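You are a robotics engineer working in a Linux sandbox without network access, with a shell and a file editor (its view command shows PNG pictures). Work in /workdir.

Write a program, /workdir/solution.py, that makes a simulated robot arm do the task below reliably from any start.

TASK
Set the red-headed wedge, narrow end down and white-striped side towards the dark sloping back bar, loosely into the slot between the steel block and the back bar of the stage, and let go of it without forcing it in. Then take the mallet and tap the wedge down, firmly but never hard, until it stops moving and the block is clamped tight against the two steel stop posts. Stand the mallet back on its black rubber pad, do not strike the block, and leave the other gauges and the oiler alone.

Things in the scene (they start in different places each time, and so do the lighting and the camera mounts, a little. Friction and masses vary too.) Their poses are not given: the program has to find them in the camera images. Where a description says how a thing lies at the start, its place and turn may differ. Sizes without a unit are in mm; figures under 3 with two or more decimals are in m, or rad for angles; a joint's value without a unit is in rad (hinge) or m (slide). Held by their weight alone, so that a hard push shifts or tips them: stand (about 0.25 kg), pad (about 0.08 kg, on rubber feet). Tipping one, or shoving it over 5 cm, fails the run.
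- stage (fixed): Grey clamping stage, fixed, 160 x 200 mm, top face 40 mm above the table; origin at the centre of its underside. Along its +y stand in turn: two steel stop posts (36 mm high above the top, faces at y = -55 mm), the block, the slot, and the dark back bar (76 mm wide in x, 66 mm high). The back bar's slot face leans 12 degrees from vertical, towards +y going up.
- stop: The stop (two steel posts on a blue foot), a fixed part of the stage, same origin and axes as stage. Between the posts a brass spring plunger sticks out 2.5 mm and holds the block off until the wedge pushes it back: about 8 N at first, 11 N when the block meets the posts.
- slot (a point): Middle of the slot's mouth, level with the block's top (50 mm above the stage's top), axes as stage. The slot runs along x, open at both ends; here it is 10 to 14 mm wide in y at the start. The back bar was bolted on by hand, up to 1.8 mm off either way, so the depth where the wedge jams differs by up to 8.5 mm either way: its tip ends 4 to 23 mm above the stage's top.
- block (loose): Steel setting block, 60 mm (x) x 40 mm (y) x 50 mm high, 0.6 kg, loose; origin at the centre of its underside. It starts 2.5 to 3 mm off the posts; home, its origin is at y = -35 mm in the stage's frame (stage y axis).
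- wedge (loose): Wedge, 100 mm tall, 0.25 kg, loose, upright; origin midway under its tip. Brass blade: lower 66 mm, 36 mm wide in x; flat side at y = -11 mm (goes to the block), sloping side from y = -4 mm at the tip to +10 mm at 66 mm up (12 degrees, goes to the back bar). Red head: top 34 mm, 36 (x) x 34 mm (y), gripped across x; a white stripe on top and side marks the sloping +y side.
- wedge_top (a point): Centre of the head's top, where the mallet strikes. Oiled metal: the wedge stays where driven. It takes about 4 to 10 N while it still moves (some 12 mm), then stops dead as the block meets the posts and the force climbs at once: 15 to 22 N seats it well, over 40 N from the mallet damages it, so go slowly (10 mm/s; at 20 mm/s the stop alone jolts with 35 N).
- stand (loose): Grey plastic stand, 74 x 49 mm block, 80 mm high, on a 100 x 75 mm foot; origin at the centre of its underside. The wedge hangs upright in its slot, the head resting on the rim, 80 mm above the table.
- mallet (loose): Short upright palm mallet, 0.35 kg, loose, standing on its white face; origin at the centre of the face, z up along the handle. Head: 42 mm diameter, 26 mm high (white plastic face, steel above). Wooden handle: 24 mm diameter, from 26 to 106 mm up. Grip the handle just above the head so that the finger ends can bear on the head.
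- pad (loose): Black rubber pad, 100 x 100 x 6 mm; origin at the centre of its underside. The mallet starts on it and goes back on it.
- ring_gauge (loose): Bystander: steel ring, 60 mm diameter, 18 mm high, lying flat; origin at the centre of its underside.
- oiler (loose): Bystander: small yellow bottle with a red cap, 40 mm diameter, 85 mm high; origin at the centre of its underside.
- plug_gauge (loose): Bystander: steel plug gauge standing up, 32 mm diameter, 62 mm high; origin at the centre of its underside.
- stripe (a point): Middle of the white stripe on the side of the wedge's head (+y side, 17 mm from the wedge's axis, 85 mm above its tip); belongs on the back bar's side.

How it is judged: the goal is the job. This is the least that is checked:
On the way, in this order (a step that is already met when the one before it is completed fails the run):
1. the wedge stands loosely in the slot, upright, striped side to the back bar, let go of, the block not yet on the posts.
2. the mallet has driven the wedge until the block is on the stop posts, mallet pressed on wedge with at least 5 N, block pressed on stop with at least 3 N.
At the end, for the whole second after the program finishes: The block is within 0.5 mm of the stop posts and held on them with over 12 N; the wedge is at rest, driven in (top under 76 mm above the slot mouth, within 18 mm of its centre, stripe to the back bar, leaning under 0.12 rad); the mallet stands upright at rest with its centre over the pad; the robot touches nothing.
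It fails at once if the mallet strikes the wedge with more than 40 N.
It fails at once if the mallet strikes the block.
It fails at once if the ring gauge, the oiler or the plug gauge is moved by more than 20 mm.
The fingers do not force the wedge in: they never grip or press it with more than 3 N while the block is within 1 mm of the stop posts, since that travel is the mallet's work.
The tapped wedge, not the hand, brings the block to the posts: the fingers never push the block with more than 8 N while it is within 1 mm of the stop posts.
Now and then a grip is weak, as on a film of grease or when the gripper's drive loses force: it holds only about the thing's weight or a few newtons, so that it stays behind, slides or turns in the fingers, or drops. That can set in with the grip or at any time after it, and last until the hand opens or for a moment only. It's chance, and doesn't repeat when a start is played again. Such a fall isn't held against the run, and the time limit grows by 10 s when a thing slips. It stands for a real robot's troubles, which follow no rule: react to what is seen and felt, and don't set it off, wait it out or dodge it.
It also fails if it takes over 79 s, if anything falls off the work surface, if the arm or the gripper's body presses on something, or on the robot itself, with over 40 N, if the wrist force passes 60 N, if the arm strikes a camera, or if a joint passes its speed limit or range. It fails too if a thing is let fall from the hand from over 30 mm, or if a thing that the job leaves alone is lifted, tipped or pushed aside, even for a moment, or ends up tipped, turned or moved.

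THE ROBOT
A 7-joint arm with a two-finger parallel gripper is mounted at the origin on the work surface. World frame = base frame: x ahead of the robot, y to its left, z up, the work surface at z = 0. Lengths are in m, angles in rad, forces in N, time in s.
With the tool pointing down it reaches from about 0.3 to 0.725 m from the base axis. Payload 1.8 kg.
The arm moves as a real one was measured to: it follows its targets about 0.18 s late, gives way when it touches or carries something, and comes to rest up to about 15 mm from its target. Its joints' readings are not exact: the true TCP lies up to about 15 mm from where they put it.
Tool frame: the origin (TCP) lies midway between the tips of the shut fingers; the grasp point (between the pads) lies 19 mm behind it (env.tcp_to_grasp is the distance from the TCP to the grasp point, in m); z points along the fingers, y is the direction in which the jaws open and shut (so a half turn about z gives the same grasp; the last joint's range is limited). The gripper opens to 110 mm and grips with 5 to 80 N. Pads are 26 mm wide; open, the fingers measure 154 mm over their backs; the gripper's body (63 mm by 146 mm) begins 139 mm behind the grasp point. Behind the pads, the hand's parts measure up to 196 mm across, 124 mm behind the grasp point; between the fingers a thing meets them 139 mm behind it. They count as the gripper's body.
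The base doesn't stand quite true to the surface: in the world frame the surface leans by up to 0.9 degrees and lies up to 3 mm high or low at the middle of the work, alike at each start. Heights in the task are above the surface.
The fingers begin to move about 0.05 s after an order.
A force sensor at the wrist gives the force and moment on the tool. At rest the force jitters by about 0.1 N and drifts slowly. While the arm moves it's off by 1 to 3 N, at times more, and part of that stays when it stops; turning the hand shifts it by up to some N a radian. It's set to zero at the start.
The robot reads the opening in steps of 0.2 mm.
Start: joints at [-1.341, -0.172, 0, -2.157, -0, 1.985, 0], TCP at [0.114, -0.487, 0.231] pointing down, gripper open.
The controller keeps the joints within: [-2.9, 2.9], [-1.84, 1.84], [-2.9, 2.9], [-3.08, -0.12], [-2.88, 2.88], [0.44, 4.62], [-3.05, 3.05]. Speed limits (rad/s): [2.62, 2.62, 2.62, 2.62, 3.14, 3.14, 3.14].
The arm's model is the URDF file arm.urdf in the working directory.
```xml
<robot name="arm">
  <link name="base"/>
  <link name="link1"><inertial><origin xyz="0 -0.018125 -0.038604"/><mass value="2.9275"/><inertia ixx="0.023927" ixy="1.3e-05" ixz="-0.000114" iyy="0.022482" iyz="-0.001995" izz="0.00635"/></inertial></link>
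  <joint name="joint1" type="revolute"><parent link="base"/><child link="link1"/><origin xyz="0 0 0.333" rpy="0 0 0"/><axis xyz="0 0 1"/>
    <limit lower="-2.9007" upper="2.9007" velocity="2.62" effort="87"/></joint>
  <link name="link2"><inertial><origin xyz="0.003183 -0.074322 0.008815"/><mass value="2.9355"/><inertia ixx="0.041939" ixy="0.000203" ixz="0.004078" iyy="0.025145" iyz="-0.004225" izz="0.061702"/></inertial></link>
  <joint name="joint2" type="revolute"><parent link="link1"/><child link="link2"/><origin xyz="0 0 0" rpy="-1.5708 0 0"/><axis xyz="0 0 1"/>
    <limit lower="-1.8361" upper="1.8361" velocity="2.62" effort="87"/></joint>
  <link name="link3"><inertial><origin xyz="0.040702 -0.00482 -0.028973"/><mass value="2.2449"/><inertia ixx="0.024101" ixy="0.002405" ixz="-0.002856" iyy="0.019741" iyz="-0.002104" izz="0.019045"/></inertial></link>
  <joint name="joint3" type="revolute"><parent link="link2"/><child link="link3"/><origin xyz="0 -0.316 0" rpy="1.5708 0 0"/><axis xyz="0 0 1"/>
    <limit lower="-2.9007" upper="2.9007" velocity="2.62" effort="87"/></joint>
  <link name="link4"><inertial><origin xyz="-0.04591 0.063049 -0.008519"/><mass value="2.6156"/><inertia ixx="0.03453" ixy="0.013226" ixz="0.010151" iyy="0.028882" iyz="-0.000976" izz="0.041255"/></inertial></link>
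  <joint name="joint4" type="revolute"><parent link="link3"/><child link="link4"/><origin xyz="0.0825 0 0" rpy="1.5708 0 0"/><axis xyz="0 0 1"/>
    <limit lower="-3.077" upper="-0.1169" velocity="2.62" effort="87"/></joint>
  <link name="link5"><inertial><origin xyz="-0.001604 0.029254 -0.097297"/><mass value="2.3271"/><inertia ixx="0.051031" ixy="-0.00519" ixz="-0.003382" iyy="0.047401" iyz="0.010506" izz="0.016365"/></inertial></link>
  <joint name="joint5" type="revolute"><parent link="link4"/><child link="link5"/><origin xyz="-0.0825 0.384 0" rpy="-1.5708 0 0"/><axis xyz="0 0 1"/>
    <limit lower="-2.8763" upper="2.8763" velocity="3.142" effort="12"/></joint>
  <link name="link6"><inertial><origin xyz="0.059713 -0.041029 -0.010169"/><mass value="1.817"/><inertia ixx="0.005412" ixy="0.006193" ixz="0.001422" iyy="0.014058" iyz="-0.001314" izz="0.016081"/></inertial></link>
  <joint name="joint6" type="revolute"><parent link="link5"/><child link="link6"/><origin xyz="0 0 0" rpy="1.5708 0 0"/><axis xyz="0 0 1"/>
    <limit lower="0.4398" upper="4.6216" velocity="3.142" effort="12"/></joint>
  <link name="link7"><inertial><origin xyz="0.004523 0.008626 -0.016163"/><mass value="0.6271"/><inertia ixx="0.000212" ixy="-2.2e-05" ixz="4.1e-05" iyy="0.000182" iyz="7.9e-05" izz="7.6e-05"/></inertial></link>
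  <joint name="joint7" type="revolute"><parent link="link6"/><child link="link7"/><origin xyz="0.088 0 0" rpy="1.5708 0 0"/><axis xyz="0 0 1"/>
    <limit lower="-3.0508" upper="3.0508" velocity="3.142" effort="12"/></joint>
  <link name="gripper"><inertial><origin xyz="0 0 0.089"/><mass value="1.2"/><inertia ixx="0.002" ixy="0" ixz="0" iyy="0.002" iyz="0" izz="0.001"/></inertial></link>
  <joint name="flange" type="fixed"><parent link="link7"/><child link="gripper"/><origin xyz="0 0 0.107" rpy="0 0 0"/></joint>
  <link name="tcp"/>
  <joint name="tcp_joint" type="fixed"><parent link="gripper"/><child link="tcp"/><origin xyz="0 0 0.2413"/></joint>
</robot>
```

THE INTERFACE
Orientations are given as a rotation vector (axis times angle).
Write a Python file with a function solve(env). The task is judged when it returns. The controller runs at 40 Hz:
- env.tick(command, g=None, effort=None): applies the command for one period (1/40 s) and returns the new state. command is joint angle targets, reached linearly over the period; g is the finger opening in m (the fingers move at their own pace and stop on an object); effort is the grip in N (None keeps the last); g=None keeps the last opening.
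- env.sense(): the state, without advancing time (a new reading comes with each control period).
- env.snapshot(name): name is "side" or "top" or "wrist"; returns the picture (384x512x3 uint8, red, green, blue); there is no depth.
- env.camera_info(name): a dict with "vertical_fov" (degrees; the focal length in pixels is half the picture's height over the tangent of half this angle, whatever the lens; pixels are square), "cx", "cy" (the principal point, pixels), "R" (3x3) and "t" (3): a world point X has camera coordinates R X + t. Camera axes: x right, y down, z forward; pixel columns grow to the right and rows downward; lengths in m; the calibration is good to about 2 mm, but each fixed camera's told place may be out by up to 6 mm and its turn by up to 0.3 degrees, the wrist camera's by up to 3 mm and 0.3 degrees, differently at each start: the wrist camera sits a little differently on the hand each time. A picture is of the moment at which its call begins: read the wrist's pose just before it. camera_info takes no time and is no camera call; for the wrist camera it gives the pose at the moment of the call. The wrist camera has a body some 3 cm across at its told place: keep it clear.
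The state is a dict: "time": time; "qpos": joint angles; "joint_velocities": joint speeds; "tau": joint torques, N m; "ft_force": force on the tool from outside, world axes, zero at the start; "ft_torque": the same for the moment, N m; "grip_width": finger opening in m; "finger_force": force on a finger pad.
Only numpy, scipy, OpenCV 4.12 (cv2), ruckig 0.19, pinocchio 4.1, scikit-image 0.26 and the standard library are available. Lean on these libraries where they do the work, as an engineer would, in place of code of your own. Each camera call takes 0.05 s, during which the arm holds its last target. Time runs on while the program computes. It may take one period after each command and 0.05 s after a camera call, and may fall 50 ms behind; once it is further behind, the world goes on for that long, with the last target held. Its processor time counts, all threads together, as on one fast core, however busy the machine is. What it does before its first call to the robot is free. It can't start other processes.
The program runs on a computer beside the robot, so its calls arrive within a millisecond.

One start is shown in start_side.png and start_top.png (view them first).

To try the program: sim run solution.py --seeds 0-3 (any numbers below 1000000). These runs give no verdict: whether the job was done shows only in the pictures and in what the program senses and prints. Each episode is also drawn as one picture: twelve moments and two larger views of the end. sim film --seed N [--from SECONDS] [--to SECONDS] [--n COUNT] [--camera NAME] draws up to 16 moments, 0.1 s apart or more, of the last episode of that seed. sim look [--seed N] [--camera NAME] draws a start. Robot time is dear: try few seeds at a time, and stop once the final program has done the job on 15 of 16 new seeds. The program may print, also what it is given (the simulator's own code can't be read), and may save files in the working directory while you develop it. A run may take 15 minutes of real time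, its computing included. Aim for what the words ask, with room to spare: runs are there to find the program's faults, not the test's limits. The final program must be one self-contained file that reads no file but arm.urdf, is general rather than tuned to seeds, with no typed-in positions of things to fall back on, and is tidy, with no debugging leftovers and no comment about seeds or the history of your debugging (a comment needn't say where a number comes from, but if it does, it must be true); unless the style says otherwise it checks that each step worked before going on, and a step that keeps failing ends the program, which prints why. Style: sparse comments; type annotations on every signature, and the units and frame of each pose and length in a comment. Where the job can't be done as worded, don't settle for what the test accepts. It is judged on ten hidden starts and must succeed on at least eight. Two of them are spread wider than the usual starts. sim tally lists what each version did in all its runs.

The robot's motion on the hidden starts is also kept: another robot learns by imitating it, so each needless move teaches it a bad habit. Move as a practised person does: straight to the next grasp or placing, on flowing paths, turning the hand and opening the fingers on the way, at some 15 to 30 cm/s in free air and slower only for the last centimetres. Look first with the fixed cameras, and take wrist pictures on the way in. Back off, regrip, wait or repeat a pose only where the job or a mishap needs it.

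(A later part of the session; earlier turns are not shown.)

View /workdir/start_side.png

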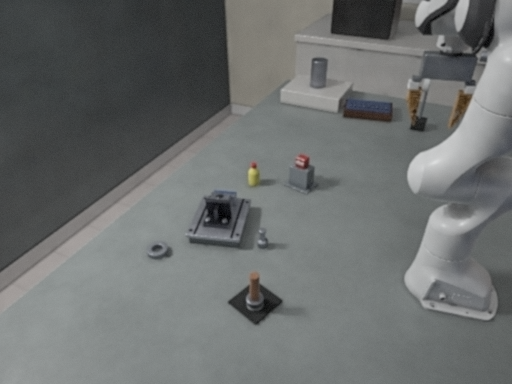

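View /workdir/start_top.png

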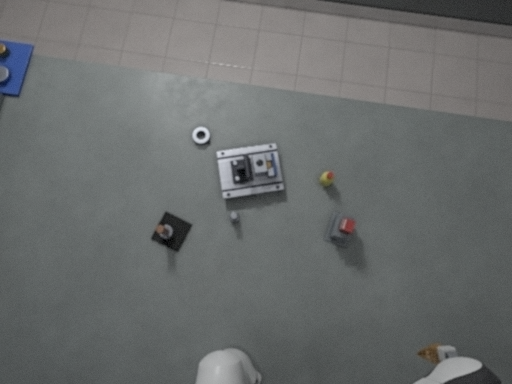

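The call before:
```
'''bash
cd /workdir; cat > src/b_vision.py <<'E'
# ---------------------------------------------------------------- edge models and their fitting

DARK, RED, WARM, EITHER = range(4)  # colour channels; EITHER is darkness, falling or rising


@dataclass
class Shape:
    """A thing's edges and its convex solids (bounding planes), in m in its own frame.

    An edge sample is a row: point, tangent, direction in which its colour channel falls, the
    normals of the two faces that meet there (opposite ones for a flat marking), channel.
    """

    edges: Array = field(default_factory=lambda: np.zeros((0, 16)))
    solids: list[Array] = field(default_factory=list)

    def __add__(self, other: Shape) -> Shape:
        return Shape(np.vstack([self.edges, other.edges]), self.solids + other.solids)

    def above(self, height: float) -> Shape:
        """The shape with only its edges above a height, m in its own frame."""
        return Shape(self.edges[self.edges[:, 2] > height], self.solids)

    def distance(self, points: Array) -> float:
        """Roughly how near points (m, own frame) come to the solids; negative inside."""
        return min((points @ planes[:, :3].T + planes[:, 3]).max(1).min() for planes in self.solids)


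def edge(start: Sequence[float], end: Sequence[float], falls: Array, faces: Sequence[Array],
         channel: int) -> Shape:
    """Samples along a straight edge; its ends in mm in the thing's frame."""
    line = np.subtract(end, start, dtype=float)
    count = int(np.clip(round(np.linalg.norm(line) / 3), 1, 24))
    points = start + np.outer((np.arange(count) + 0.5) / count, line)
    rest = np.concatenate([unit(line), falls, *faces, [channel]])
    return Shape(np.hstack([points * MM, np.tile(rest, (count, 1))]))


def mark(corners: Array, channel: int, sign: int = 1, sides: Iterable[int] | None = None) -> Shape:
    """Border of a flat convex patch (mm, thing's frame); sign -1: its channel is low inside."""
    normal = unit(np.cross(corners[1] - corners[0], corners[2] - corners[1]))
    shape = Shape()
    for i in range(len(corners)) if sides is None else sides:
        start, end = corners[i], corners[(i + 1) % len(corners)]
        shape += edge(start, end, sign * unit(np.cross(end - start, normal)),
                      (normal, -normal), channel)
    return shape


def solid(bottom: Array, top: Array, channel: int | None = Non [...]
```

        at = self.slide(shape, guess, search)[1] if search else guess
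        centre, stiffness = pose(Z * pivot), np.diag(np.array(spread) ** -2.0)
        for reach in (5, 3, 2, 2):
            edges = self.in_view(shape, at)
            if len(edges) < 6:
                return Fit(guess, 0.0, 0)
            found, normals, distinct = self.find_edges(edges, at, reach)
            sight = unit(apply(inverse(at), self.camera[:3, 3]) - edges[:, :3])
            trust = distinct * np.linalg.norm(np.cross(sight, edges[:, 3:6]), axis=1)
            trust *= np.where(edges[:, 15] == DARK, 1.0, 0.6)
            for _ in range(3):
                seen = inverse(self.camera) @ at
                points = apply(seen, edges[:, :3])
                error = ((found - self.pixels(points)) * normals).sum(1)
                slope = np.c_[normals, -(normals * points[:, :2]).sum(1) / points[:, 2]]
                slope = (slope * self.focal / points[:, 2:]) @ seen[:3, :3]
                jacobian = np.hstack([slope, np.cross(edges[:, :3] - Z * pivot, slope)])
                weighted = jacobian.T * trust / (1 + (error / (0.25 * reach)) ** 2)
                off = inverse(guess @ centre) @ at @ centre
                drift = np.r_[off[:3, 3], pin.log3(off[:3, :3])]
                step = np.linalg.solve(weighted @ jacobian + stiffness,
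                                       weighted @ error - stiffness @ drift)
                at = at @ centre @ pose(step[:3], step[3:]) @ inverse(centre)
        on_edge = (np.abs(error) < 0.9) & (distinct > 0.2)
        return Fit(at, float(on_edge.mean()), int(on_edge.sum()))

    def blobs(self, channel: int, size: float, count: int, share: float = 0.0) -> list[Array]:
        """Pixels of blobs about size m across in the arm's reach, share as strong as the best."""
        sigma = 0.4 * size * self.focal / self.camera[2, 3]
        image = np.ascontiguousarray(self.channels[..., channel])
        response = cv2.GaussianBlur(image, (0, 0), sigma) - cv2.blur(image, [int(7 * sigma) | 1] * 2)
        rows, columns = np.nonzero(response == cv2.dilate(response, np.ones((9, 9))))
        found = []
        for i in np.argsort(-response[rows, columns])[:80]:
            pixel = np.array([columns[i], rows[i]], float)
            spot = self.on_level(pixel, 0.05)
            if spot[0] > 0.15 and 0.25 < np.hypot(*spot[:2]) < 0.86 and self.shows(spot[None])[0]:
                found.append((response[rows[i], columns[i]], pixel))
        return [pixel for strength, pixel in found[:count] if strength >= share * found[0][0]]

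    def search(self, shape: Shape, pixels: Iterable[Array], anchor: Array, rests: Sequence[Array],
               yaws: Array, reach: int) -> list[tuple[float, Array]]:
        """Scored world poses of a shape, best first, with its anchor near one of the pixels.

        anchor: m, thing's frame. rests: its possible poses at the world's origin, turned by yaws.
        """
        matches, stride = [], 1 + len(shape.edges) // 300
        for pixel, rest, yaw in product(pixels, rests, yaws):
            turned = pose(turn=yaw * Z) @ rest
            point = apply(turned, anchor)
            guess = pose(self.on_level(pixel, point[2]) - point) @ turned
            matches.append(self.slide(shape, guess, reach, stride))
        return sorted(matches, key=lambda match: -match[0])


E
rm src/d_search.py
python - <<'E'
s=open('/workdir/src/a_head.py').read()
s=s.replace("from dataclasses import dataclass, field\n","from copy import copy\nfrom dataclasses import dataclass, field\nfrom itertools import product\n")
s=s.replace("def unit(","def turns(count: int, span: float = 2 * np.pi) -> Array:\n    return np.arange(count) * span / count\n\n\ndef unit(")
open('/workdir/src/a_head.py','w').write(s)
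E
cat > src/c_models.py <<'E'
# ---------------------------------------------------------------- the things

# Heights in m, each in its thing's own frame.
WEDGE_TOP, WEDGE_NECK, WEDGE_GRIP = 100 * MM, 66 * MM, 74 * MM
HEAD_TOP, HANDLE_TOP, MALLET_GRIP = 26 * MM, 106 * MM, 28.5 * MM
PAD_TOP, STAGE_TOP, MOUTH = 6 * MM, 40 * MM, 90 * MM
BLOCK_Y = -32.25 * MM  # where the block starts, stage frame


def make_stage() -> Shape:
    """Plate with its grooves and holes, the stop, and the back bar with its foot and bolts."""
    shape = mark(rect(-80, 80, -100, 100, 40), DARK, -1) + box(79, -99, 99, 0, 39)
    blue = rect(-37.5, 37.5, -83.4, -73.3, 76)
    shape += box(37, -83, -55, 40, 76) + mark(blue, WARM, -1, (0, 2)) + mark(blue, DARK, 1, (0,))
    bar_top = rect(-38, 38, 3.1, 13.3, 106)
    shape += solid(rect(-38, 38, -11, -1, 40), bar_top) + mark(bar_top, DARK, sides=(1, 3))
    shape += mark(rect(-38, 38, 20, 60, 50), DARK, sides=(1, 2, 3))
    for side in (-1, 1):
        shape += mark(rect(side * 55.9 - 3.8, side * 55.9 + 3.8, -98, 98, 40), DARK, sides=(1, 3))
        shape += mark(circle(side * 26.4, 45, 58.5, 7, 12), DARK, -1)
        for end in (-1, 1):
            shape += mark(circle(side * 71, end * 81, 40, 5.6, 12), DARK)
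    return shape


def make_block() -> Shape:
    """The block at its usual start, in the stage's frame."""
    y = BLOCK_Y / MM
    return (box(30, y - 20, y + 20, 40, 90) + mark(circle(0, y, 90, 12, 24), DARK)
            + mark(rect(-30, 30, y - 20, y + 20, 90), DARK, -1, (2,)))


def make_wedge() -> Shape:
    shape = box(18, -17, 17, 66, 100, RED) + mark(rect(-18, 18, -17, 17, 100), RED, sides=(0,))
    shape += solid(rect(-18, 18, -11, -4, 0), rect(-18, 18, -11, 10, 66), WARM)
    side = np.array([[-15, 17, 80], [15, 17, 80], [15, 17, 90], [-15, 17, 90]])
    return shape + mark(rect(-15.2, 15.2, 9.9, 15, 100), DARK, -1) + mark(side, DARK, -1)


def make_hand(opening: float) -> Shape:
    """Fingers and body in the tool frame, at an opening in m."""
    shape, inner = box(31.5, -100, 100, -230, -172), opening / MM / 2
    for side in (-1, 1):
        tip = rect(-13, 13, side * inner, side * (inner + 2), 0)
        shape += solid(tip, rect(-13, 13, side * inner, side * (inner + 48), -135))
    return shape


def make_fingertips(opening: float) -> Shape:
    """Outline of the fingers' ends as the wrist camera sees it; tool frame, opening in m."""
    shape, faces = Shape(), (Z, -Z)
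    for side in (-1, 1):
        y = side * opening / MM / 2
        shape += edge((-12, y, 0), (12, y, 0), -side * Y, faces, WARM)
        shape += edge((-12.9, y, -3), (-12.9, y, -80), -X, faces, WARM)
        shape += edge((12.9, y + side * 1.8, -3), (12.9, y + side * 21.3, -52), X, faces, WARM)
    return shape


STAGE, BLOCK, WEDGE = make_stage(), make_block(), make_wedge()
HANDLE = cylinder(11.8, 26, 106, WARM)
MALLET = HANDLE + cylinder(21, 0, 26, EITHER)
STANDING_MALLET = HANDLE + cylinder(21, 0, 26) + mark(circle(0, 0, 26, 21), DARK, -1)
PAD = box(50, -50, 50, 2, 6, DARK)
STAND = box(50, -37.5, 37.5, 0, 8) + box(37, -24.5, 24.5, 0, 80)
OILER = cylinder(20, 0, 85)
# Points (m, tool frame) that mark out the half-open fingers, the body and the wrist camera.
HULL = np.array([(x * a, y * b, -z) for a, b in product((-1, 0, 1), (-1, 1)) for x, y, z in (
    (13, 30, 0), (13, 42, 35), (13, 54, 70), (13, 66, 105), (32, 98, 143), (32, 30, 158),
    (82, 15, 206), (45, 73, 240))]) * MM


@dataclass
class Thing:
    """The wedge or the mallet: how it looks, how it is gripped, and where it is."""

    name: str
    shape: Shape  # in any posture
    standing: Shape  # what shows well while it stands
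    gripped: Shape  # what shows well between the fingers
    colour: int
    middle: float  # m up its z axis: the middle of the coloured part
    rests: list[Array]  # its poses lying or standing on a level surface at the world's origin
    grip: float  # m up its z axis: the TCP when it is taken standing
    side_grip: float  # the same when it is taken lying
    width: float  # m between the fingers
    weight: float  # N
    effort: float  # N
    pose: Array = field(default_factory=pose)  # world


def describe_wedge() -> Thing:
    rests = [pose(17 * MM * Z, side * np.pi / 2 * X) for side in (1, -1)]
    rests += [pose(18 * MM * Z, side * np.pi / 2 * Y) for side in (1, -1)]
    return Thing("wedge", WEDGE, WEDGE.above(WEDGE_NECK), WEDGE, RED, 85 * MM, rests,
                 WEDGE_GRIP, 76 * MM, 35 * MM, 2.5, 40.0)


def describe_mallet() -> Thing:
    rests = [pose(21 * MM * Z, np.pi / 2 * X), pose()]
    return Thing("mallet", MALLET, STANDING_MALLET, HANDLE.above(HANDLE_TOP - MM), WARM, 70 * MM,
                 rests, MALLET_GRIP, 44 * MM, 24 * MM, 3.4, 60.0)


E
cat > src/e_arm.py <<'E'
# ---------------------------------------------------------------- the arm

DT = 1 / 40
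FAST, SINK = 0.28, 0.18  # m/s in free air and on the way down
JOINT_LOW = np.array([-2.9, -1.84, -2.9, -3.08, -2.88, 0.44, -3.05])
JOINT_HIGH = np.array([2.9, 1.84, 2.9, -0.55, 2.88, 4.62, 3.05])  # the elbow is never straightened
DOWN = pose(turn=np.pi * X)

# The drives act as springs and dampers (SI) on the joints and on the flange, behind dry friction.
JOINT_STIFFNESS = np.diag([37.0, 30, 50, 25, 35, 25, 10])
JOINT_DAMPING = np.diag([5.0, 6, 5, 5.5, 3, 2.2, 1.1])
FLANGE_STIFFNESS = np.diag([400.0] * 3 + [15.0] * 3)
FLANGE_DAMPING = np.diag([37.0] * 3 + [2.5] * 3)
FRICTION = np.array([0.65, 1.1, 0.5, 1.2, 1.0, 0.45, 0.54])
MOBILITY = np.array([1, 1, 0.02, 1, 0.3, 1, 1])
FREE_JOINTS = [0, 1, 3, 5, 6]  # those that readily make small corrections
PRESS_STIFFNESS = 2000.0  # N/m


def tool_pose(place: Array) -> Array:
    """World pose of a place: TCP x, y, z (m, world), then yaw, pitch and roll of the hand."""
    return (pose(place[:3], place[3] * Z) @ DOWN @ pose(turn=place[4] * Y)
            @ pose(turn=place[5] * X))


def make_place(position: Array, yaw: float, pitch: float = 0.0, roll: float = 0.0) -> Array:
    """A place (position in m, world) with its yaw unwrapped into the last joint's range."""
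    bearing = np.arctan2(position[1], position[0])
    return np.r_[position, bearing + wrap(yaw - bearing), pitch, roll]


def place_of(tool: Array) -> Array:
    """The place of a tool pose in the world."""
    yaw, pitch, roll = Rotation.from_matrix((tool @ DOWN)[:3, :3]).as_euler("ZYX")
    return make_place(tool[:3, 3], yaw, -pitch, roll)


def twist_of(place: Array) -> float:
    """About where the last joint stands at a place with the hand pointing down."""
    return float(np.arctan2(place[1], place[0]) - place[3])


class Kinematics:
    def __init__(self) -> None:
        urdf = Path("arm.urdf")
        self.model = pin.buildModelFromUrdf(
            str(urdf if urdf.exists() else Path(__file__).with_name("arm.urdf")))
        self.data = self.model.createData()

    def forward(self, q: Array) -> Array:
        """The tool's pose in the world."""
        pin.framesForwardKinematics(self.model, self.data, q)
        return self.data.oMf[self.model.getFrameId("tcp")].homogeneous

    def jacobian(self, q: Array, frame: str = "tcp") -> Array:
        return pin.computeFrameJacobian(self.model, self.data, q, self.model.getFrameId(frame),
                                        pin.LOCAL_WORLD_ALIGNED)

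    def error(self, q: Array, goal: Array) -> Array:
        """Shift (m) and turn from the tool to a goal pose, world axes."""
        tool = self.forward(q)
        return np.r_[goal[:3, 3] - tool[:3, 3], pin.log3(goal[:3, :3] @ tool[:3, :3].T)]

    def resolve(self, q: Array, motion: Array) -> Array:
        """Joint motion for a small shift (m) and turn of the tool, world axes."""
        jacobian = self.jacobian(q)
        mobility = MOBILITY * np.clip(np.minimum(q - JOINT_LOW, JOINT_HIGH - q) / 0.2, 0.01, 1)
        return mobility * (jacobian.T @ np.linalg.solve(
            jacobian * mobility @ jacobian.T + 1e-5 * np.eye(6), motion))

    def towards(self, q: Array, goal: Array, most: float) -> Array:
        """Joints, each within most rad of q, that bring the tool to a world pose."""
        solution = q
        for _ in range(3):
            step = solution + self.resolve(solution, self.error(solution, goal)) - q
            solution = np.clip(q + step / max(1.0, np.abs(step).max() / most),
                               JOINT_LOW + 0.06, JOINT_HIGH - 0.06)
        return solution

    def follow(self, q: Array, places: Sequence[Array]) -> Array | None:
        """Joints at the end of straight moves from q through places; None if the arm can't."""
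        for start, end in zip(places, places[1:]):
            count = 1 + int(np.abs((end - start) / [0.03, 0.03, 0.03, 0.1, 0.08, 0.08]).max())
            for place in np.linspace(start, end, count + 1)[1:]:
                q = self.towards(q, tool_pose(place), 0.17)
                if np.abs(self.error(q, tool_pose(place))).max() > 0.003:
                    return None
        return q if np.minimum(q - JOINT_LOW, JOINT_HIGH - q).min() > 0.15 else None


class Glide:
    """Jerk-limited straight-line motion of a few coordinates; its goal may change at any time."""

    def __init__(self, start: Array, scale: Sequence[float]) -> None:
        self.scale = np.array(scale, float)  # m or rad of each coordinate that count as one m
        self.generator = ruckig.Ruckig(len(scale), DT)
        self.input = ruckig.InputParameter(len(scale))
        self.output = ruckig.OutputParameter(len(scale))
        self.input.synchronization = ruckig.Synchronization.Phase
        self.input.current_position = list(start)
        self.input.max_acceleration = list(0.7 * self.scale)
        self.input.max_jerk = list(4.0 * self.scale)
        self.time_left = 0.0
        self.aim(start, FAST)

    @property
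    def position(self) -> Array:
        return np.array(self.input.current_position)

    def aim(self, goal: Array | float, speed: float, end_speed: float = 0.0) -> None:
        """Head for goal (m and rad, world) at up to speed, to pass it at end_speed (m/s)."""
        goal, limits = np.atleast_1d(goal), speed * self.scale
        if len(goal) > 1:
            limits[:2] *= np.maximum(np.abs(unit((goal - self.position)[:2])), 0.5)
        self.input.target_position = list(goal)
        self.input.target_velocity = [end_speed] * len(goal)
        self.input.max_velocity = list(limits)
        trajectory = ruckig.Trajectory(len(goal))
        self.generator.calculate(self.input, trajectory)
        self.time_left = trajectory.duration

    def halt(self) -> None:
        velocity = np.array(self.input.current_velocity)
        self.aim(self.position + velocity * (0.1 + np.abs(velocity / self.scale) / 1.4), FAST)

    def advance(self) -> None:
        self.generator.update(self.input, self.output)
        self.output.pass_to_input(self.input)
        self.time_left = max(0.0, self.time_left - DT)


class Arm:
    """Tracks a gliding reference place, making up for the drives' lag, friction and give."""

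    def __init__(self, env: Any, kinematics: Kinematics) -> None:
        self.env, self.kin = env, kinematics
        self.state = env.sense()
        start = place_of(self.tool)
        self.level = Glide(np.delete(start, 2), (1, 1, 4, 3, 3))
        self.height = Glide(start[2:3], (1,))
        self.path = deque([np.array(self.state["qpos"])] * 5, maxlen=5)  # reference joints
        self.clock = self.time
        self.bias = np.zeros(7)  # N m
        self.load = 0.0  # N carried
        self.pressing = False  # while set, the tool's height gives like a plain spring
        self.opening, self.effort = self.width, 40.0  # m, N
        self.forces = deque([np.zeros(3)], maxlen=8)

    @property
    def tool(self) -> Array:
        """The tool's measured pose in the world."""
        return self.kin.forward(np.array(self.state["qpos"]))

    @property
    def place(self) -> Array:
        """The reference place."""
        return np.insert(self.level.position, 2, self.height.position)

    @property
    def time(self) -> float:
        return self.state["time"]

    @property
    def width(self) -> float:
        """The measured opening, m."""
        return self.state["grip_width"]

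    def force(self, periods: int = 2) -> Array:
        """Mean of the last readings of the force on the tool, N, world axes."""
        return np.mean(list(self.forces)[-periods:], axis=0)

    def tick(self, hold: int = 0) -> None:
        """One control period; hold: for how many more the target will stay, as for a picture."""
        self.state = self.env.sense()
        missed = round((self.time - self.clock) / DT)
        for _ in range(1 + min(missed, 3)):
            self.level.advance()
            self.height.advance()
            self.path.append(self.kin.towards(self.path[-1], tool_pose(self.place), 1.8 * DT))
        self.state = self.env.tick(self.command(hold), g=self.opening, effort=self.effort)
        self.clock = self.time
        self.forces.append(np.array(self.state["ft_force"]))

    def command(self, hold: int) -> Array:
        kin, path, q = self.kin, self.path, np.array(self.state["qpos"])
        velocity = (path[4] - path[2]) / (2 * DT)
        acceleration = (path[4] - 2 * path[3] + path[2]) / DT ** 2
        speed_error = (path[1] - path[0]) / DT - np.array(self.state["joint_velocities"])
        jacobian, flange = kin.jacobian(q), kin.jacobian(q, "gripper")
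        stiffness = JOINT_STIFFNESS + flange.T @ FLANGE_STIFFNESS @ flange
        damping = JOINT_DAMPING + flange.T @ FLANGE_DAMPING @ flange
        inertia = pin.crba(kin.model, kin.data, q) + 0.08 * np.eye(7)

        lag = kin.error(q, kin.forward(path[0]))
        sag = lag[2] * self.pressing * np.r_[Z, 0, 0, 0]
        error = 0.5 * kin.resolve(q, lag - sag)
        weights = np.array([1, 1, 1, 0.08, 0.08, 0.08])
        free = weights[:, None] * jacobian[:, FREE_JOINTS]
        error[FREE_JOINTS] = np.linalg.solve(free.T @ free + 1e-4 * np.eye(5),
                                             free.T @ (weights * (lag - sag)))
        error /= max(1.0, np.abs(error).max() / 0.05)

        self.bias = np.clip(self.bias + 2.0 * DT * stiffness @ error, -FRICTION, FRICTION)
        torque = (inertia @ acceleration + damping @ (velocity + 0.3 * speed_error) + self.bias
                  + 0.85 * FRICTION * np.tanh((velocity + 3.0 * error) / 0.012)
                  + jacobian[2] * (self.load + PRESS_STIFFNESS * sag[2]))
        target = (path[3] + velocity * hold * DT / 2 + 0.8 * error - kin.resolve(q, sag)
                  + np.linalg.solve(stiffness, torque))
        return np.clip(target, JOINT_LOW + 0.02, JOINT_HIGH - 0.02)


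E
cat > src/f_job.py <<'E'
# ---------------------------------------------------------------- what is known of the scene

AFAR = (0.01, 0.01, 0.001, 0.003, 0.003, 0.1)  # spread of a guess from the top camera
SEATED = 81 * MM  # stage frame: the wedge's tip is lower than this when it stands in the slot
HOME = -1.8 * MM  # stage frame: the block has moved at least this far in y when on the posts


class Mishap(Exception):
    """A step did not work; it may be tried again."""


class Scene:
    """World poses of the things, first from the fixed cameras and then from wrist pictures."""

    def __init__(self, top: Picture, side: Picture) -> None:
        self.wedge, self.mallet = describe_wedge(), describe_mallet()
        self.block = pose()  # its shift from BLOCK_Y, stage frame
        self.set_wedge: Array | None = None  # the wedge in the stage's frame, once in the slot

        stages = top.search(STAGE + BLOCK, top.blobs(DARK, 0.06, 4), np.array([0, 0.02, 0.07]),
                            [pose()], turns(60), 4)
        self.stage = self.best("stage", top, STAGE + BLOCK, stages)

        hanging = 14 * MM * Z
        wedges = top.search(self.wedge.standing, top.blobs(RED, 0.035, 2, 0.75), 0.095 * Z,
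                            [pose(hanging)], turns(36), 2)
        wedges = [((score + side.slide(self.wedge.standing, at, 7)[0]) / 2, at)
                  for score, at in wedges[:16]]
        self.wedge.pose = self.best("wedge", top, self.wedge.standing, wedges)
        self.stand = self.wedge.pose @ pose(-hanging)

        warm = top.blobs(WARM, 0.024, 6)
        mallets, pads = [], []
        for score, at in top.search(STANDING_MALLET, warm, 0.095 * Z, [pose(PAD_TOP * Z)],
                                    turns(1), 5)[:3]:
            more, pad = top.search(PAD, [top.project(at[:3, 3])], PAD_TOP * Z, [pose()],
                                   turns(10, np.pi / 2), 10)[0]
            mallets.append(((score + more) / 2, at))
            pads.append(((score + more) / 2, pad))
        self.mallet.pose = self.best("mallet", top, STANDING_MALLET, mallets)
        self.pad = self.best("pad", top, PAD, pads)
        self.oiler = pose(top.on_level(warm[0], 0.04) - 0.04 * Z)

    @staticmethod
    def best(name: str, top: Picture, shape: Shape, matches: list[tuple[float, Array]]) -> Array:
        """World pose of the best of the scored matches."""
        score, at = max(matches, key=lambda match: match[0], default=(0.0, pose()))
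        if score < 0.28:
            raise Mishap(f"the {name} is not to be seen in the top picture")
        return top.fit(shape, at, AFAR).pose

    def stage_screens(self) -> list[tuple[Shape, Array]]:
        return [(STAGE, self.stage), (BLOCK, self.stage @ self.block)]

    def see_stage(self, picture: Picture, tilt_known: bool = False) -> bool:
        """Refine the stage and the block on it."""
        if self.set_wedge is not None:
            picture = picture.behind((WEDGE, self.stage @ self.set_wedge))
        guess, tilt = (self.stage, 0.001) if tilt_known else (levelled(self.stage, 0.06), 0.012)
        fit = picture.fit(STAGE + Shape(solids=BLOCK.solids), guess,
                          (0.01, 0.01, 0.01, tilt, tilt, 0.03), 24, 0.06)
        if not fit.good(0.55, 90):
            return False
        self.stage = fit.pose
        block = picture.behind((STAGE, self.stage)).fit(
            BLOCK, self.stage @ self.block, (0.004, 0.003, 1e-4, 1e-3, 1e-3, 0.005), 7, MOUTH)
        if block.good(0.6, 14):
            self.block = inverse(self.stage) @ block.pose
        return True

    def see(self, thing: Thing, picture: Picture) -> bool:
        """Refine the pose of a thing at rest, and of the pad under the mallet."""
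        if lean_of(thing.pose) < UPRIGHT:
            pivot, spin = (WEDGE_TOP, 0.15) if thing is self.wedge else (HEAD_TOP, 0.001)
            fit = picture.fit(thing.standing, levelled(thing.pose, pivot),
                              (0.01, 0.01, 0.008, 0.015, 0.015, spin), 24, pivot)
        else:
            fit = picture.fit(thing.shape, thing.pose, [0.006] * 3 + [0.04] * 3, 18, thing.middle)
        if not fit.good():
            return False
        if thing is self.mallet and self.on_pad():
            self.pad = pose(fit.pose[:3, 3] - thing.pose[:3, 3]) @ self.pad
            self.see_pad(picture.behind((MALLET, fit.pose)))
        thing.pose = fit.pose
        return True

    def see_pad(self, picture: Picture) -> None:
        """Refine where the pad lies; its height is better known from the mallet on it."""
        fit = picture.fit(PAD, levelled(self.pad, 0), (0.006, 0.006, 0.004, 0.01, 0.01, 0.05), 12)
        if fit.good():
            self.pad = pose(np.append(fit.pose[:2, 3], self.pad[2, 3]), yaw_of(fit.pose) * Z)

    def see_in_slot(self, picture: Picture, guess: Array) -> bool:
        """Whether the wedge stands well in the slot, near a guess in the stage's frame."""
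        self.set_wedge = None
        if not self.see_stage(picture.behind((WEDGE, self.stage @ guess))):
            return False
        fit = picture.behind(*self.stage_screens()).fit(
            WEDGE, self.stage @ guess, (0.004, 0.0015, 0.006, 0.01, 0.05, 0.02), 8, WEDGE_TOP)
        at = inverse(self.stage) @ fit.pose
        x, y, z = apply(at, WEDGE_TOP * Z) - self.slot_pose(0.0)[:3, 3]
        if (fit.good() and abs(x) < 0.012 and abs(y) < 0.004 and z < SEATED + WEDGE_TOP
                and lean_of(at) < 0.08):
            self.set_wedge, self.wedge.pose = at, fit.pose
        return self.set_wedge is not None

    def locate(self, thing: Thing, picture: Picture) -> Fit:
        """Search a picture for a thing lying or standing on the table or on the stage's plate."""
        picture, fits = picture.behind(*self.stage_screens()), [Fit(thing.pose, 0.0, 0)]
        size, count, share = (0.035, 2, 0.6) if thing is self.wedge else (0.03, 5, 0.0)
        for pixel in picture.blobs(thing.colour, size, count, share):
            near_stage = np.linalg.norm((picture.on_level(pixel, 0.05) - self.stage[:3, 3])[:2]) < 0.16
            reach = round(0.016 * picture.focal / picture.camera[2, 3])
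            for rest, height in product(thing.rests, [0.0, STAGE_TOP][:1 + near_stage]):
                standing = lean_of(rest) < UPRIGHT
                shape, spread = (thing.standing, 0.01) if standing else (thing.shape, 0.15)
                matches = picture.search(shape, [pixel], thing.middle * Z, [pose(height * Z) @ rest],
                                         turns(1 if standing else 36), reach)
                fits += [picture.fit(shape, at, [0.008] * 3 + [spread] * 3, 0, thing.middle)
                         for score, at in matches[:3] if score > 0.2]
        return max(fits, key=lambda fit: fit.merit)

    def slot_pose(self, height: float) -> Array:
        """The wedge in the stage's frame, its tip at height m, on its way down along the block."""
        x, face, _ = apply(self.block, (0, BLOCK_Y + 20 * MM, MOUTH))
        gap = np.clip(0.1 * (height - 72 * MM), 0.4 * MM, 1.7 * MM)
        return pose((x, face + 11 * MM + gap, height))

    def on_pad(self) -> bool:
        x, y, z = apply(inverse(self.pad), self.mallet.pose[:3, 3])
        return max(abs(x), abs(y)) < 0.035 and z < 0.02 and lean_of(self.mallet.pose) < 0.1

    def headroom(self, start: Array, end: Array) -> float:
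        """Height (m, world) of the tallest thing near the straight way between two world points."""
        line = np.linspace(start[:2], end[:2], 20)
        if self.set_wedge is not None and np.hypot(*(line - self.stage[:2, 3]).T).min() < 0.12:
            return apply(self.stage @ self.set_wedge, WEDGE_TOP * Z)[2]
        return self.stage[2, 3] + 0.112

    def clearance(self, place: Array, thing: Thing) -> float:
        """Room (m) between the hand at a place and all that stands about, the thing apart."""
        others = [*self.stage_screens(), (STAND, self.stand), (OILER, self.oiler)]
        others += [(other.shape, other.pose) for other in (self.wedge, self.mallet)
                   if other is not thing]
        points = apply(tool_pose(place), HULL)
        return min(shape.distance(apply(inverse(at), points)) for shape, at in others)


# ---------------------------------------------------------------- the job

UPRIGHT = 0.35  # rad: a thing that leans less is taken from straight above
SEAT_FORCE, TOP_FORCE = 19.5, 26.0  # N on the wedge: enough once it stands still; never more
TAP_SPEED = 8 * MM  # m/s
MAX_TWIST = 2.85  # rad of the last joint


class Job:
    def __init__(self, env: Any) -> None:
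        kinematics = Kinematics()
        self.env, self.arm = env, Arm(env, kinematics)
        self.lens = env.camera_info("wrist")
        self.mount = inverse(self.arm.tool) @ told_pose(self.lens)  # the camera in the tool frame
        self.looked = -np.inf  # s: when the last wrist picture was taken
        self.held: Thing | None = None
        self.in_hand = pose()  # the held thing in the tool frame
        self.lost: Thing | None = None
        self.weak_for = 0.0  # s since the grip lost its force
        self.unloaded = 0.0  # N: the upward force read with the held thing touching nothing
        self.scene = Scene(self.fixed_picture("top"), self.fixed_picture("side"))

    # ---- seeing and feeling

    def fixed_picture(self, name: str) -> Picture:
        info = self.env.camera_info(name)
        return Picture(self.env.snapshot(name), info, told_pose(info))

    def wrist_picture(self) -> Picture:
        """A picture taken on the move; a held thing's pose in the hand is checked in it."""
        self.arm.tick(hold=2)
        tool, self.looked = self.arm.tool, self.arm.time
        picture = Picture(self.env.snapshot("wrist"), self.lens, tool @ self.mount)
        picture = picture.behind((make_hand(self.arm.width + MM), tool))
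        if self.held is None:
            return picture
        self.see_held(self.held, picture, tool)
        return picture.behind((self.held.shape, tool @ self.in_hand))

    def calibrate_mount(self) -> None:
        picture = self.wrist_picture()
        picture.screens = []
        fit = picture.fit(make_fingertips(self.arm.width), self.arm.tool,
                          [0.002] * 3 + [0.003] * 3, 6, self.mount[2, 3])
        if fit.good(0.35, 30):
            self.mount = inverse(fit.pose) @ picture.camera

    def see_held(self, thing: Thing, picture: Picture, tool: Array) -> None:
        """Follow the held thing as it slides or swings between the pads; tool is a world pose."""
        at, wedge = tool @ self.in_hand, thing is self.scene.wedge
        swings = np.arange(-6, 7) * 0.05 if wedge or lean_of(tool @ DOWN) > UPRIGHT else [0.0]
        hinge = tool @ pose(-0.012 * Z)
        poses = np.array([at] + [
            pose(-drop * Z) @ hinge @ pose(turn=swing * Y) @ inverse(hinge) @ at
            for drop, swing in product(np.arange(-20, 41, 2 if wedge else 1) * MM, swings)])
        scores = picture.compare(thing.gripped, poses)
        if scores.max() > max(scores[0] + 0.2, 1.6 * scores[0], 0.35):
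            at = poses[scores.argmax()]
        if wedge:
            across = np.abs(self.in_hand[1, :3]) > 0.7
            spread = np.r_[np.where(across, 0.0007, 0.001), np.where(across, 0.02, 0.003)]
            fit = picture.fit(WEDGE, at, spread, 0, thing.middle)
            at = fit.pose if fit.good(0.4) else at
        self.in_hand = inverse(tool) @ at

    def step(self, look: Callable[[Picture], object] | None = None, period: float = 0.3) -> None:
        """One control period, with a wrist picture for look every period s; checks the grip."""
        arm = self.arm
        if look and arm.time >= self.looked + period:
            look(self.wrist_picture())
        else:
            arm.tick()
        if self.held:
            weak = arm.state["finger_force"] < 0.45 * self.held.effort
            self.weak_for = (self.weak_for + DT) * weak
            if arm.width < self.held.width - 10 * MM:
                self.lost = self.held
                self.let_go(0.11)
                raise Mishap(f"the {self.lost.name} slipped out of the fingers")
        if np.linalg.norm(arm.force()) > (32 if arm.pressing else 16):
            raise Mishap("the hand ran into something")

    # ---- moving

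    def travel(self, goal: Callable[[], Array], look: Callable[[Picture], object],
               hang: float = 0.0, opening: float | None = None, end_speed: float = 0.0) -> None:
        """Arch over whatever is on the way to goal(), a place that look refines as it comes near.

        hang: m that the load reaches below the TCP. opening: m, taken up on the way down.
        end_speed: m/s at which the hand still sinks on arrival.
        """
        arm, scene, sent = self.arm, self.scene, goal()

        def target() -> Array:
            place = goal()
            place[3] = sent[3] + wrap(place[3] - sent[3])
            return place

        def advance() -> None:
            away = target() - arm.place
            if np.hypot(*away[:2]) < 0.11 and (away[2] < -0.015 or arm.level.time_left > 0.3):
                self.step(look)
            else:
                self.step((lambda picture: None) if self.held else None, 0.5)

        start, entry = arm.place, sent[2]
        if np.abs((sent - start) / [1, 1, np.inf, 15, 15, 15]).max() > 0.008:
            entry = max(scene.headroom(sent, sent) + hang + 0.01, sent[2] + 0.008)
            cruise = max(scene.headroom(start, sent) + hang + 0.025, entry + 0.01, start[2])
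            arm.height.aim(cruise, 0.25)
            while (arm.place[2] < scene.headroom(start, start) + hang - 0.02 or (
                    arm.height.time_left > 0.2 + np.hypot(*(sent - start)[:2]) / FAST)):
                self.step()
            line = np.linspace(start[:2], sent[:2], 21)
            radii = np.hypot(*line.T)
            if radii.min() < min(0.34, radii[0] - 0.02, radii[-1] - 0.02):
                around_base = 0.39 * unit(line[radii.argmin()])
                arm.level.aim(np.r_[around_base, (start[3:] + sent[3:]) / 2], FAST)
                while arm.level.time_left > 0.65:
                    advance()
        arm.level.aim(np.delete(sent, 2), FAST)
        sinking = False
        while not sinking or arm.height.time_left > 0 or (arm.level.time_left > 0 and not end_speed):
            moved, sent = np.abs(target() - sent).max() > 1e-4, target()
            if moved:
                arm.level.aim(np.delete(sent, 2), FAST)
            due = arm.level.time_left <= min(max(0.0, arm.place[2] - entry) / SINK + 0.25, 0.8)
            if due and not sinking or sinking and moved and arm.height.time_left > 30 * end_speed:
                sinking = True
                arm.height.aim(sent[2], SINK, -end_speed)
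                arm.opening = opening or arm.opening
            advance()

    def rise(self, height: float, speed: float = 0.25, until: float | None = None) -> None:
        """Head up for a TCP height; return on passing the height until (m, world)."""
        self.arm.height.aim(height, speed)
        while self.arm.place[2] < (until or height) and self.arm.height.time_left > 0:
            self.step()

    def lower(self, lowest: float, speed: float, limit: float,
              each: Callable[[], None] | None = None) -> bool:
        """Sink until the held thing meets limit N, or the TCP is down to lowest (m, world)."""
        arm = self.arm
        readings = [-arm.load] * 6
        arm.height.aim(lowest, speed)
        while arm.height.time_left > 0:
            (each or self.step)()
            readings.append(arm.force(1)[2])
            self.unloaded = float(np.median(readings))
            if arm.force()[2] - self.unloaded > limit:
                return True
        return False

    def let_go(self, opening: float) -> None:
        """Start to open the fingers to opening m."""
        self.held, self.weak_for = None, 0.0
        self.arm.opening, self.arm.load = opening, 0.0

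    def release(self, opening: float) -> None:
        """Stop sinking and open the fingers to opening m."""
        arm = self.arm
        clear = arm.width + 8 * MM
        self.held.pose = arm.tool @ self.in_hand
        arm.height.aim(arm.tool[2, 3], 0.03)
        self.let_go(opening)
        for _ in range(40):
            self.step()
            if arm.width > clear:
                return
        raise Mishap("the fingers do not open")

    # ---- taking things

    def grip_yaw(self, position: Array) -> float:
        """Yaw of the hand at a world position for the round mallet: as for the wedge's slot."""
        bearing = np.arctan2(position[1], position[0])
        return bearing + np.clip(wrap(yaw_of(self.scene.stage) - np.pi / 2 - bearing), -2.6, 2.6)

    def grasp_place(self, thing: Thing, flip: bool, share: float) -> Array:
        """The place at which to take a thing; flip: with the hand turned half round.

        A lying thing is taken with the hand leaning towards its top by share of its own lean.
        """
        lean, axis = lean_of(thing.pose), thing.pose[:3, 2]
        if lean < UPRIGHT:
            position = apply(thing.pose, thing.grip * Z)
            if thing is self.scene.mallet:
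                return make_place(position, self.grip_yaw(position))
            return make_place(position, yaw_of(thing.pose) - np.pi / 2 + np.pi * flip)
        position, tilt = apply(thing.pose, thing.side_grip * Z), share * lean
        position[2] -= (thing.width / 2 if thing is self.scene.wedge else 0.021) - 0.005
        position[2] += 0.013 * np.sin(tilt)
        return make_place(position, np.arctan2(axis[1], axis[0]) + np.pi * flip,
                          tilt if flip else -tilt)

    def squared(self, thing: Thing, tool: Array) -> Array:
        """The thing in the tool frame once pads closing at this world pose have squared it."""
        upright = lean_of(thing.pose) < UPRIGHT
        at = inverse(tool) @ (levelled(thing.pose, thing.grip) if upright else thing.pose)
        middle = apply(at, thing.grip * Z) * [1, 0, 1]
        axis = unit(at[:3, 2] * [1, 0, 1])
        side = np.argmax(np.abs(at[1, :2]))
        at[:3, 2], at[:3, side] = axis, np.copysign(Y, at[1, side]) * Y
        at[:3, 1 - side] = np.cross(axis, at[:3, side]) * (1 - 2 * side)
        at[:3, 3] = middle - thing.grip * axis
        return at

    def standing_place(self, point: Array, yaw: float, in_hand: Array) -> Array:
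        """The place that stands the mallet, held at in_hand (tool frame), on a point (m, world)."""
        place = make_place(point, yaw, np.arctan2(in_hand[0, 2], -in_hand[2, 2]))
        place[:3] -= tool_pose(place)[:3, :3] @ in_hand[:3, 3]
        return place

    def plan_grasp(self, thing: Thing) -> tuple[bool, float, float]:
        """Flip and share for grasp_place that let the thing be set down, and the yaw for that."""
        arm, scene = self.arm, self.scene

        def endings(in_hand: Array, yaw: float) -> list[Array]:
            if thing is scene.wedge:
                return [place_of(scene.stage @ scene.slot_pose(0.06) @ inverse(in_hand))]
            return [self.standing_place(apply(scene.pad, PAD_TOP * Z), yaw + turn, in_hand)
                    for turn in turns(8)]

        def raised(place: Array) -> Array:
            return np.r_[place[:2], 0.23, place[3:]]

        options = []
        for flip, share in product((False, True), (0.5, 0.42, 0.58, 0.33, 0.67)):
            grasp = self.grasp_place(thing, flip, share)
            ends = endings(self.squared(thing, tool_pose(grasp)), grasp[3])
            if lean_of(thing.pose) < UPRIGHT:
                if max(abs(twist_of(grasp)), abs(twist_of(ends[0]))) < MAX_TWIST or flip:
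                    return flip, 0.0, ends[0][3]
                continue
            for end in ends:
                room = min(scene.clearance(grasp, thing), scene.clearance(end, thing), 0.012)
                cost = (abs(share - 0.5) * 6 + abs(end[3] - grasp[3]) * 0.3 + flip
                        + abs(grasp[3] - arm.place[3]) * 0.2 - 300 * room)
                if room > -0.004:
                    options.append((cost, flip, share, grasp, end))
        for _, flip, share, grasp, end in sorted(options, key=lambda option: option[0]):
            q = arm.kin.follow(arm.path[-1], [arm.place, raised(grasp), grasp])
            if q is not None and arm.kin.follow(
                    q, [grasp, raised(grasp), raised(end), end]) is not None:
                return flip, share, end[3]
        raise Mishap(f"the {thing.name} lies where the hand cannot take it and stand it up")

    def take(self, thing: Thing) -> float:
        """Grip the thing and lift it off; returns the hand's yaw planned for setting it down."""
        arm, seen = self.arm, []
        flip, share, yaw = self.plan_grasp(thing)

        def look(picture: Picture) -> None:
            seen.append(self.scene.see(thing, picture))

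        if np.hypot(*(self.grasp_place(thing, flip, share) - arm.place)[:2]) < 0.02:
            look(self.wrist_picture())
        self.lost = thing
        self.travel(lambda: self.grasp_place(thing, flip, share), look,
                    opening=thing.width + (0.028 if share or thing is self.scene.wedge else 0.018))
        if not any(seen[-2:]):
            raise Mishap(f"the {thing.name} is not where it was expected")
        arm.opening, arm.effort = 0.0, thing.effort
        widths = deque(maxlen=4)
        for period in range(40):
            arm.tick()
            widths.append(arm.width)
            if period > 5 and np.ptp(widths) < 0.5 * MM:
                break
        if not -7 * MM < arm.width - thing.width < 3 * MM:
            arm.opening = 0.07
            raise Mishap(f"the fingers shut to {arm.width / MM:.0f} mm on the {thing.name}")
        self.held, self.lost, self.in_hand = thing, None, self.squared(thing, arm.tool)
        arm.load = thing.weight
        return yaw

    def lift(self, thing: Thing, by: float, height: float) -> None:
        """Raise the held thing by m, making for a TCP height; put it back if the grip is weak."""
        arm = self.arm
        start, grip = arm.tool[2, 3], self.in_hand
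        arm.height.aim(height, 0.25)
        while arm.place[2] < start + by and arm.height.time_left > 0:
            self.step()
            if self.weak_for > 0.2:
                arm.height.halt()
                while arm.height.time_left > 0:
                    self.step()
                self.lower(start, 0.06, 4.0 + thing.weight)
                self.in_hand = inverse(arm.tool) @ pose((start - arm.tool[2, 3]) * Z) @ arm.tool @ grip
                self.release(thing.width + 0.02)
                raise Mishap(f"the grip on the {thing.name} was too weak")

    def find(self, thing: Thing) -> None:
        """Look for a thing that has got away: where it last stood, then below the hand, then all over."""
        arm, scene = self.arm, self.scene
        arm.opening = 0.11 if arm.place[2] > 0.13 else 0.07
        self.rise(max(arm.place[2], scene.headroom(arm.place, arm.place) + 0.03))
        for _ in range(4):
            while arm.level.time_left > 0 or arm.width < arm.opening - 0.01:
                self.step()
            picture = self.wrist_picture()
            if lean_of(thing.pose) < UPRIGHT and scene.see(thing, picture):
                return
            if thing is scene.wedge and scene.see_in_slot(picture, scene.slot_pose(0.062)):
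                return
            arm.opening = 0.11
            fit = scene.locate(thing, picture)
            centred = np.hypot(*(apply(fit.pose, thing.middle * Z) - arm.place[:3])[:2]) < 0.12
            if fit.good(0.55, 50) and centred:
                thing.pose = fit.pose
                return
            if not fit.good(0.55, 50):
                fit = max((scene.locate(thing, self.fixed_picture(name)) for name in ("top", "side")),
                          key=lambda fit: fit.support)
            spot = np.append(apply(fit.pose, thing.middle * Z)[:2], 0.2)
            view = make_place(spot, self.grip_yaw(spot))
            view[:3] -= 0.04 * tool_pose(view)[:3, 0]
            self.travel(view.copy, lambda picture: None)
        raise Mishap(f"the {thing.name} cannot be found")

    # ---- the steps

    def set_wedge(self) -> None:
        arm, scene, wedge = self.arm, self.scene, self.scene.wedge
        if scene.set_wedge is not None:
            return
        if self.held is None:
            self.take(wedge)
            self.lift(wedge, 0.06 if lean_of(wedge.pose) < UPRIGHT else 0.02,
                      scene.headroom(arm.place, arm.place) + WEDGE_GRIP + 0.025)
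        seen, give = [], 0.0

        def look(picture: Picture) -> None:
            seen.append(scene.see_stage(picture))

        def place_at(height: float) -> Array:
            at = scene.stage @ pose(give * Y) @ scene.slot_pose(height)
            return place_of(at @ inverse(self.in_hand))

        def tip_height(tool: Array) -> float:
            return (inverse(scene.stage) @ tool @ self.in_hand)[2, 3]

        def follow() -> None:
            nonlocal give
            height = tip_height(tool_pose(arm.place))
            if height < MOUTH - 2 * MM:
                push = arm.force(3) @ scene.stage[:3, 1]
                give += 3 * MM * DT * (push - np.clip(push, -0.8, 0.8))
                give = np.clip(give, -2 * MM, 2 * MM)
            place = place_at(height)
            place[3] = arm.place[3] + wrap(place[3] - arm.place[3])
            arm.level.aim(np.delete(place, 2), 0.03)
            self.step(look if height > MOUTH + MM else None, 0.2)

        self.travel(lambda: place_at(MOUTH + 7 * MM), look, np.linalg.norm(self.in_hand[:3, 3]),
                    end_speed=0.02)
        if not any(seen):
            raise Mishap("the stage is not where it was expected")
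        touched = self.lower(place_at(0.044)[2], 0.02, 2.3, follow)
        if touched and tip_height(arm.tool) > SEATED:
            arm.height.aim(arm.tool[2, 3], 0.03)
            look(self.wrist_picture())
        if not touched or tip_height(arm.tool) > SEATED + 3 * MM:
            self.rise(place_at(MOUTH + 0.03)[2], 0.1)
            raise Mishap("the wedge does not go into the slot")
        guess = scene.slot_pose(min(tip_height(arm.tool), SEATED - 6 * MM))
        self.release(0.07)
        top = apply(scene.stage @ guess, WEDGE_TOP * Z)[2]
        self.rise(top + 0.025, until=top - 0.008)
        if not scene.see_in_slot(self.wrist_picture(), guess):
            self.lost = wedge
            raise Mishap("the wedge does not stand well in the slot")

    def hold_mallet(self) -> None:
        """Have the mallet upright in the hand; a fallen one is first stood on its pad."""
        arm, mallet = self.arm, self.scene.mallet
        if self.held and lean_of(self.in_hand @ DOWN) > UPRIGHT:
            self.stand_mallet(arm.place[3])
        if self.held is None and lean_of(mallet.pose) > UPRIGHT:
            self.stand_mallet(self.take(mallet))
        if self.held is None:
            self.take(mallet)
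            top = self.scene.headroom(arm.place, self.scene.stage[:2, 3])
            self.lift(mallet, 0.06, top + MALLET_GRIP + 0.025)

    def drive_wedge(self) -> None:
        arm, scene = self.arm, self.scene
        self.hold_mallet()

        def goal() -> Array:
            point = apply(scene.stage @ scene.set_wedge, (WEDGE_TOP + 6.5 * MM) * Z)
            return self.standing_place(point, self.grip_yaw(point), self.in_hand)

        self.travel(goal, scene.see_stage, self.in_hand[2, 3], end_speed=TAP_SPEED)
        slack = max(0.0, self.in_hand[2, 3] - HEAD_TOP)  # m that the fingers could slide down
        if not self.lower(goal()[2] - 0.02, TAP_SPEED, 1.5):
            raise Mishap("the mallet does not meet the wedge")
        heights, force = [arm.tool[2, 3]], 0.0
        arm.pressing = True
        arm.height.aim(heights[0] - slack - 0.04, TAP_SPEED)
        while arm.height.time_left > 0 and heights[0] - heights[-1] < slack + 0.02:
            self.step()
            heights.append(arm.tool[2, 3])
            force, still = arm.force()[2] - self.unloaded, np.ptp(heights[-8:]) < 0.5 * MM
            if force > (SEAT_FORCE if still else TOP_FORCE):
                break
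        arm.height.halt()
        seen = scene.see_stage(self.wrist_picture(), tilt_known=True)
        scene.mallet.pose = arm.tool @ self.in_hand
        scene.set_wedge[2, 3] = (inverse(scene.stage) @ scene.mallet.pose)[2, 3] - WEDGE_TOP
        scene.wedge.pose = scene.stage @ scene.set_wedge
        print("driven", arm.time, force, heights[0] - heights[-1], scene.block[:3, 3], scene.set_wedge[:3, 3])
        self.rise(heights[-1] + 0.025, until=heights[-1])
        arm.pressing = False
        if force < SEAT_FORCE or not seen or scene.block[1, 3] > HOME:
            self.rise(heights[-1] + 0.015)
            raise Mishap("the block is not seen clamped on the posts")

    def stand_mallet(self, yaw: float) -> None:
        """Stand the held mallet on the middle of its pad, with the hand at this yaw."""
        arm, scene = self.arm, self.scene

        def goal() -> Array:
            return self.standing_place(apply(scene.pad, (PAD_TOP + 5 * MM) * Z), yaw, self.in_hand)

        self.travel(goal, scene.see_pad, np.linalg.norm(self.in_hand[:3, 3]), end_speed=0.014)
        if not self.lower(goal()[2] - 0.025, 0.014, 2.5):
            raise Mishap("the mallet does not meet its pad")
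        self.release(0.06)
        self.rise(apply(scene.mallet.pose, HANDLE_TOP * Z)[2] + 0.02, 0.2)
        if not (scene.see(scene.mallet, self.wrist_picture()) and scene.on_pad()):
            self.lost = scene.mallet
            raise Mishap("the mallet does not stand on its pad")

    def return_mallet(self) -> None:
        mallet = self.scene.mallet
        if self.held is None and self.scene.on_pad():
            return
        if self.held:
            self.stand_mallet(self.arm.place[3])
        elif lean_of(mallet.pose) > UPRIGHT:
            self.stand_mallet(self.take(mallet))
        else:
            self.hold_mallet()
            self.stand_mallet(self.grip_yaw(self.scene.pad[:3, 3]))

    def attempt(self, action: Callable[[], None], tries: int = 4) -> None:
        for left in reversed(range(tries)):
            try:
                if self.lost:
                    self.find(self.lost)
                    self.lost = None
                return action()
            except Mishap as mishap:
                self.back_off()
                if not left:
                    raise
                print(f"{self.arm.time:.1f} s: {mishap}; trying again")

    def back_off(self) -> None:
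        """Come to a stop, and rise off whatever the hand presses on."""
        arm = self.arm
        arm.level.halt()
        arm.height.halt()
        if arm.pressing or np.linalg.norm(arm.force()) > 8:
            arm.level.aim(np.delete(np.r_[arm.tool[:3, 3], arm.place[3:]], 2), FAST)
            arm.height.aim(arm.tool[2, 3] + 0.02, 0.1)
        while arm.height.time_left > 0:
            arm.tick()
        arm.pressing = False

    def run(self) -> None:
        self.calibrate_mount()
        for action in (self.set_wedge, self.drive_wedge, self.return_mallet):
            self.attempt(action)


def solve(env: Any) -> None:
    try:
        Job(env).run()
        print("Done: the block is clamped and the mallet is back on its pad.")
    except Mishap as mishap:
        print(f"Gave up: {mishap}.")
E
python - <<'E'
s=open('/workdir/dev/tail.py').read()
s=s.replace("_init = Arm.__init__","""_pinit = Picture.__init__
def _pic(self, rgb, *a):
    _pinit(self, rgb, *a); self.rgb = rgb
Picture.__init__ = _pic
_held = Job.see_held
def _h(self, *a):
    b = self.in_hand; _held(self, *a); _L.setdefault('held', []).append((_L['t'], self.in_hand))
    if np.abs(b - self.in_hand)[:3, 3].max() > .003: print('  moved in hand %.2f' % _L['t'], b[:3, 3] * 1e3, self.in_hand[:3, 3] * 1e3, self.in_hand[:3, 2])
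Job.see_held = _h
_slot = Scene.see_in_slot
def _s(self, p, g):
    r = _slot(self, p, g); f = _L['fits'][-1]; at = inverse(self.stage) @ f['pose']
    print('in slot %.2f' % _L['t'], r, round(f['support'], 2), g[:3, 3] * 1e3, at[:3, 3] * 1e3, pin.log3(at[:3, :3]), 'block', self.block[:2, 3] * 1e3); return r
Scene.see_in_slot = _s
_low = Job.lower
def _l(self, lowest, *a):
    z = self.arm.place[2]; r = _low(self, lowest, *a); print('lower %.2f' % _L['t'], r, 'went %.1f' % ((z - self.arm.tool[2, 3]) * 1e3), 'base %.1f' % self.unloaded, 'in hand', self.in_hand[:3, 3] * 1e3, self.in_hand[:3, 2]); return r
Job.lower = _l
_init = Arm.__init__""")
s=s.replace("a.lag.copy()","a.kin.error(st['qpos'], a.kin.forward(a.path[1]))")
s=s.replace("        _L.pop('arm', None)","""        _L.pop('arm', None)
        print('weak', [(round(a[1]['time'], 2), round(b[1]['finger_force'])) for z, a, b in zip(_L['ticks'], _L['ticks'][1:], _L['ticks'][4:]) if b[4] == 0 and z[1]['finger_force'] > 38 and a[1]['finger_force'] < z[1]['finger_force'] - 1.5 and z[1]['finger_force'] in [x for x in [z[1]['finger_force']] if abs(x - 40) < 1 or x > 59]])""")
open('/workdir/dev/tail.py','w').write(s)
s=open('/workdir/dev/show.py').read()
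s=s.replace("f['camera']); p.screens","f['camera']); p.rgb=f['rgb']; p.screens")
open('/workdir/dev/show.py','w').write(s)
E
sh dev/build.sh; sim run dev_run.py --seeds 10-11 | grep -v drawn
```

```text
seed 10: ran (21.14 s, 0.32 s of it while the program computed)
  peaks (forces smoothed over 0.04 s; joint_speed as a share of its limit): {'wrist_N': 18.6, 'joint_speed': 0.34}
  printed:
    lower 6.97 True went 21.8 base -2.3 in hand [ 0.9446  0.2265 73.1723] [-0.0114 -0.0014 -0.9999]
    in slot 7.39 True 0.66 [-1.106  -0.3069 74.7937] [-0.933  -0.5567 74.9254] [0.0007 0.0056 0.0016] block [-0.904   0.3525]
    lower 13.04 True went 6.0 base -3.3 in hand [ 0.9054  0.     28.7796] [-0.0028  0.     -1.    ]
    driven 15.7917 19.570767173178226 0.012443502763261394 [-0.001  -0.0024 -0.    ] [-0.0009 -0.0006  0.0633]
    lower 18.77 True went 4.9 base -3.4 in hand [ 0.9054 -0.     28.7796] [-0.0028  0.     -1.    ]
    Done: the block is clamped and the mallet is back on its pad.
    weak []
    log 222645_29481
seed 11: ran (25.34 s, 0.32 s of it while the program computed)
  peaks (forces smoothed over 0.04 s; joint_speed as a share of its limit): {'wrist_N': 18.45, 'joint_speed': 0.3}
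  printed:
    lower 8.12 True went 35.4 base -2.2 in hand [ 0.6518  2.5435 72.9305] [-0.0112 -0.     -0.9999]
    in slot 8.54 True 0.72 [ 5.2215 -0.0473 60.2198] [ 5.3894 -0.4579 60.8876] [ 0.0012 -0.0011  0.0009] block [5.05   0.3408]
    lower 16.42 True went 7.5 base -3.1 in hand [ 1.3469  0.     31.0716] [-0.0037  0.     -1.    ]
    driven 19.0667 19.774431070986182 0.012291254886553415 [ 0.0054 -0.0021 -0.    ] [ 0.0054 -0.0005  0.0478]
    lower 22.97 True went 4.6 base -3.3 in hand [ 1.3469  0.     31.0716] [-0.0037 -0.     -1.    ]
    Done: the block is clamped and the mallet is back on its pad.
    weak []
    log 222654_29482
2 run
```

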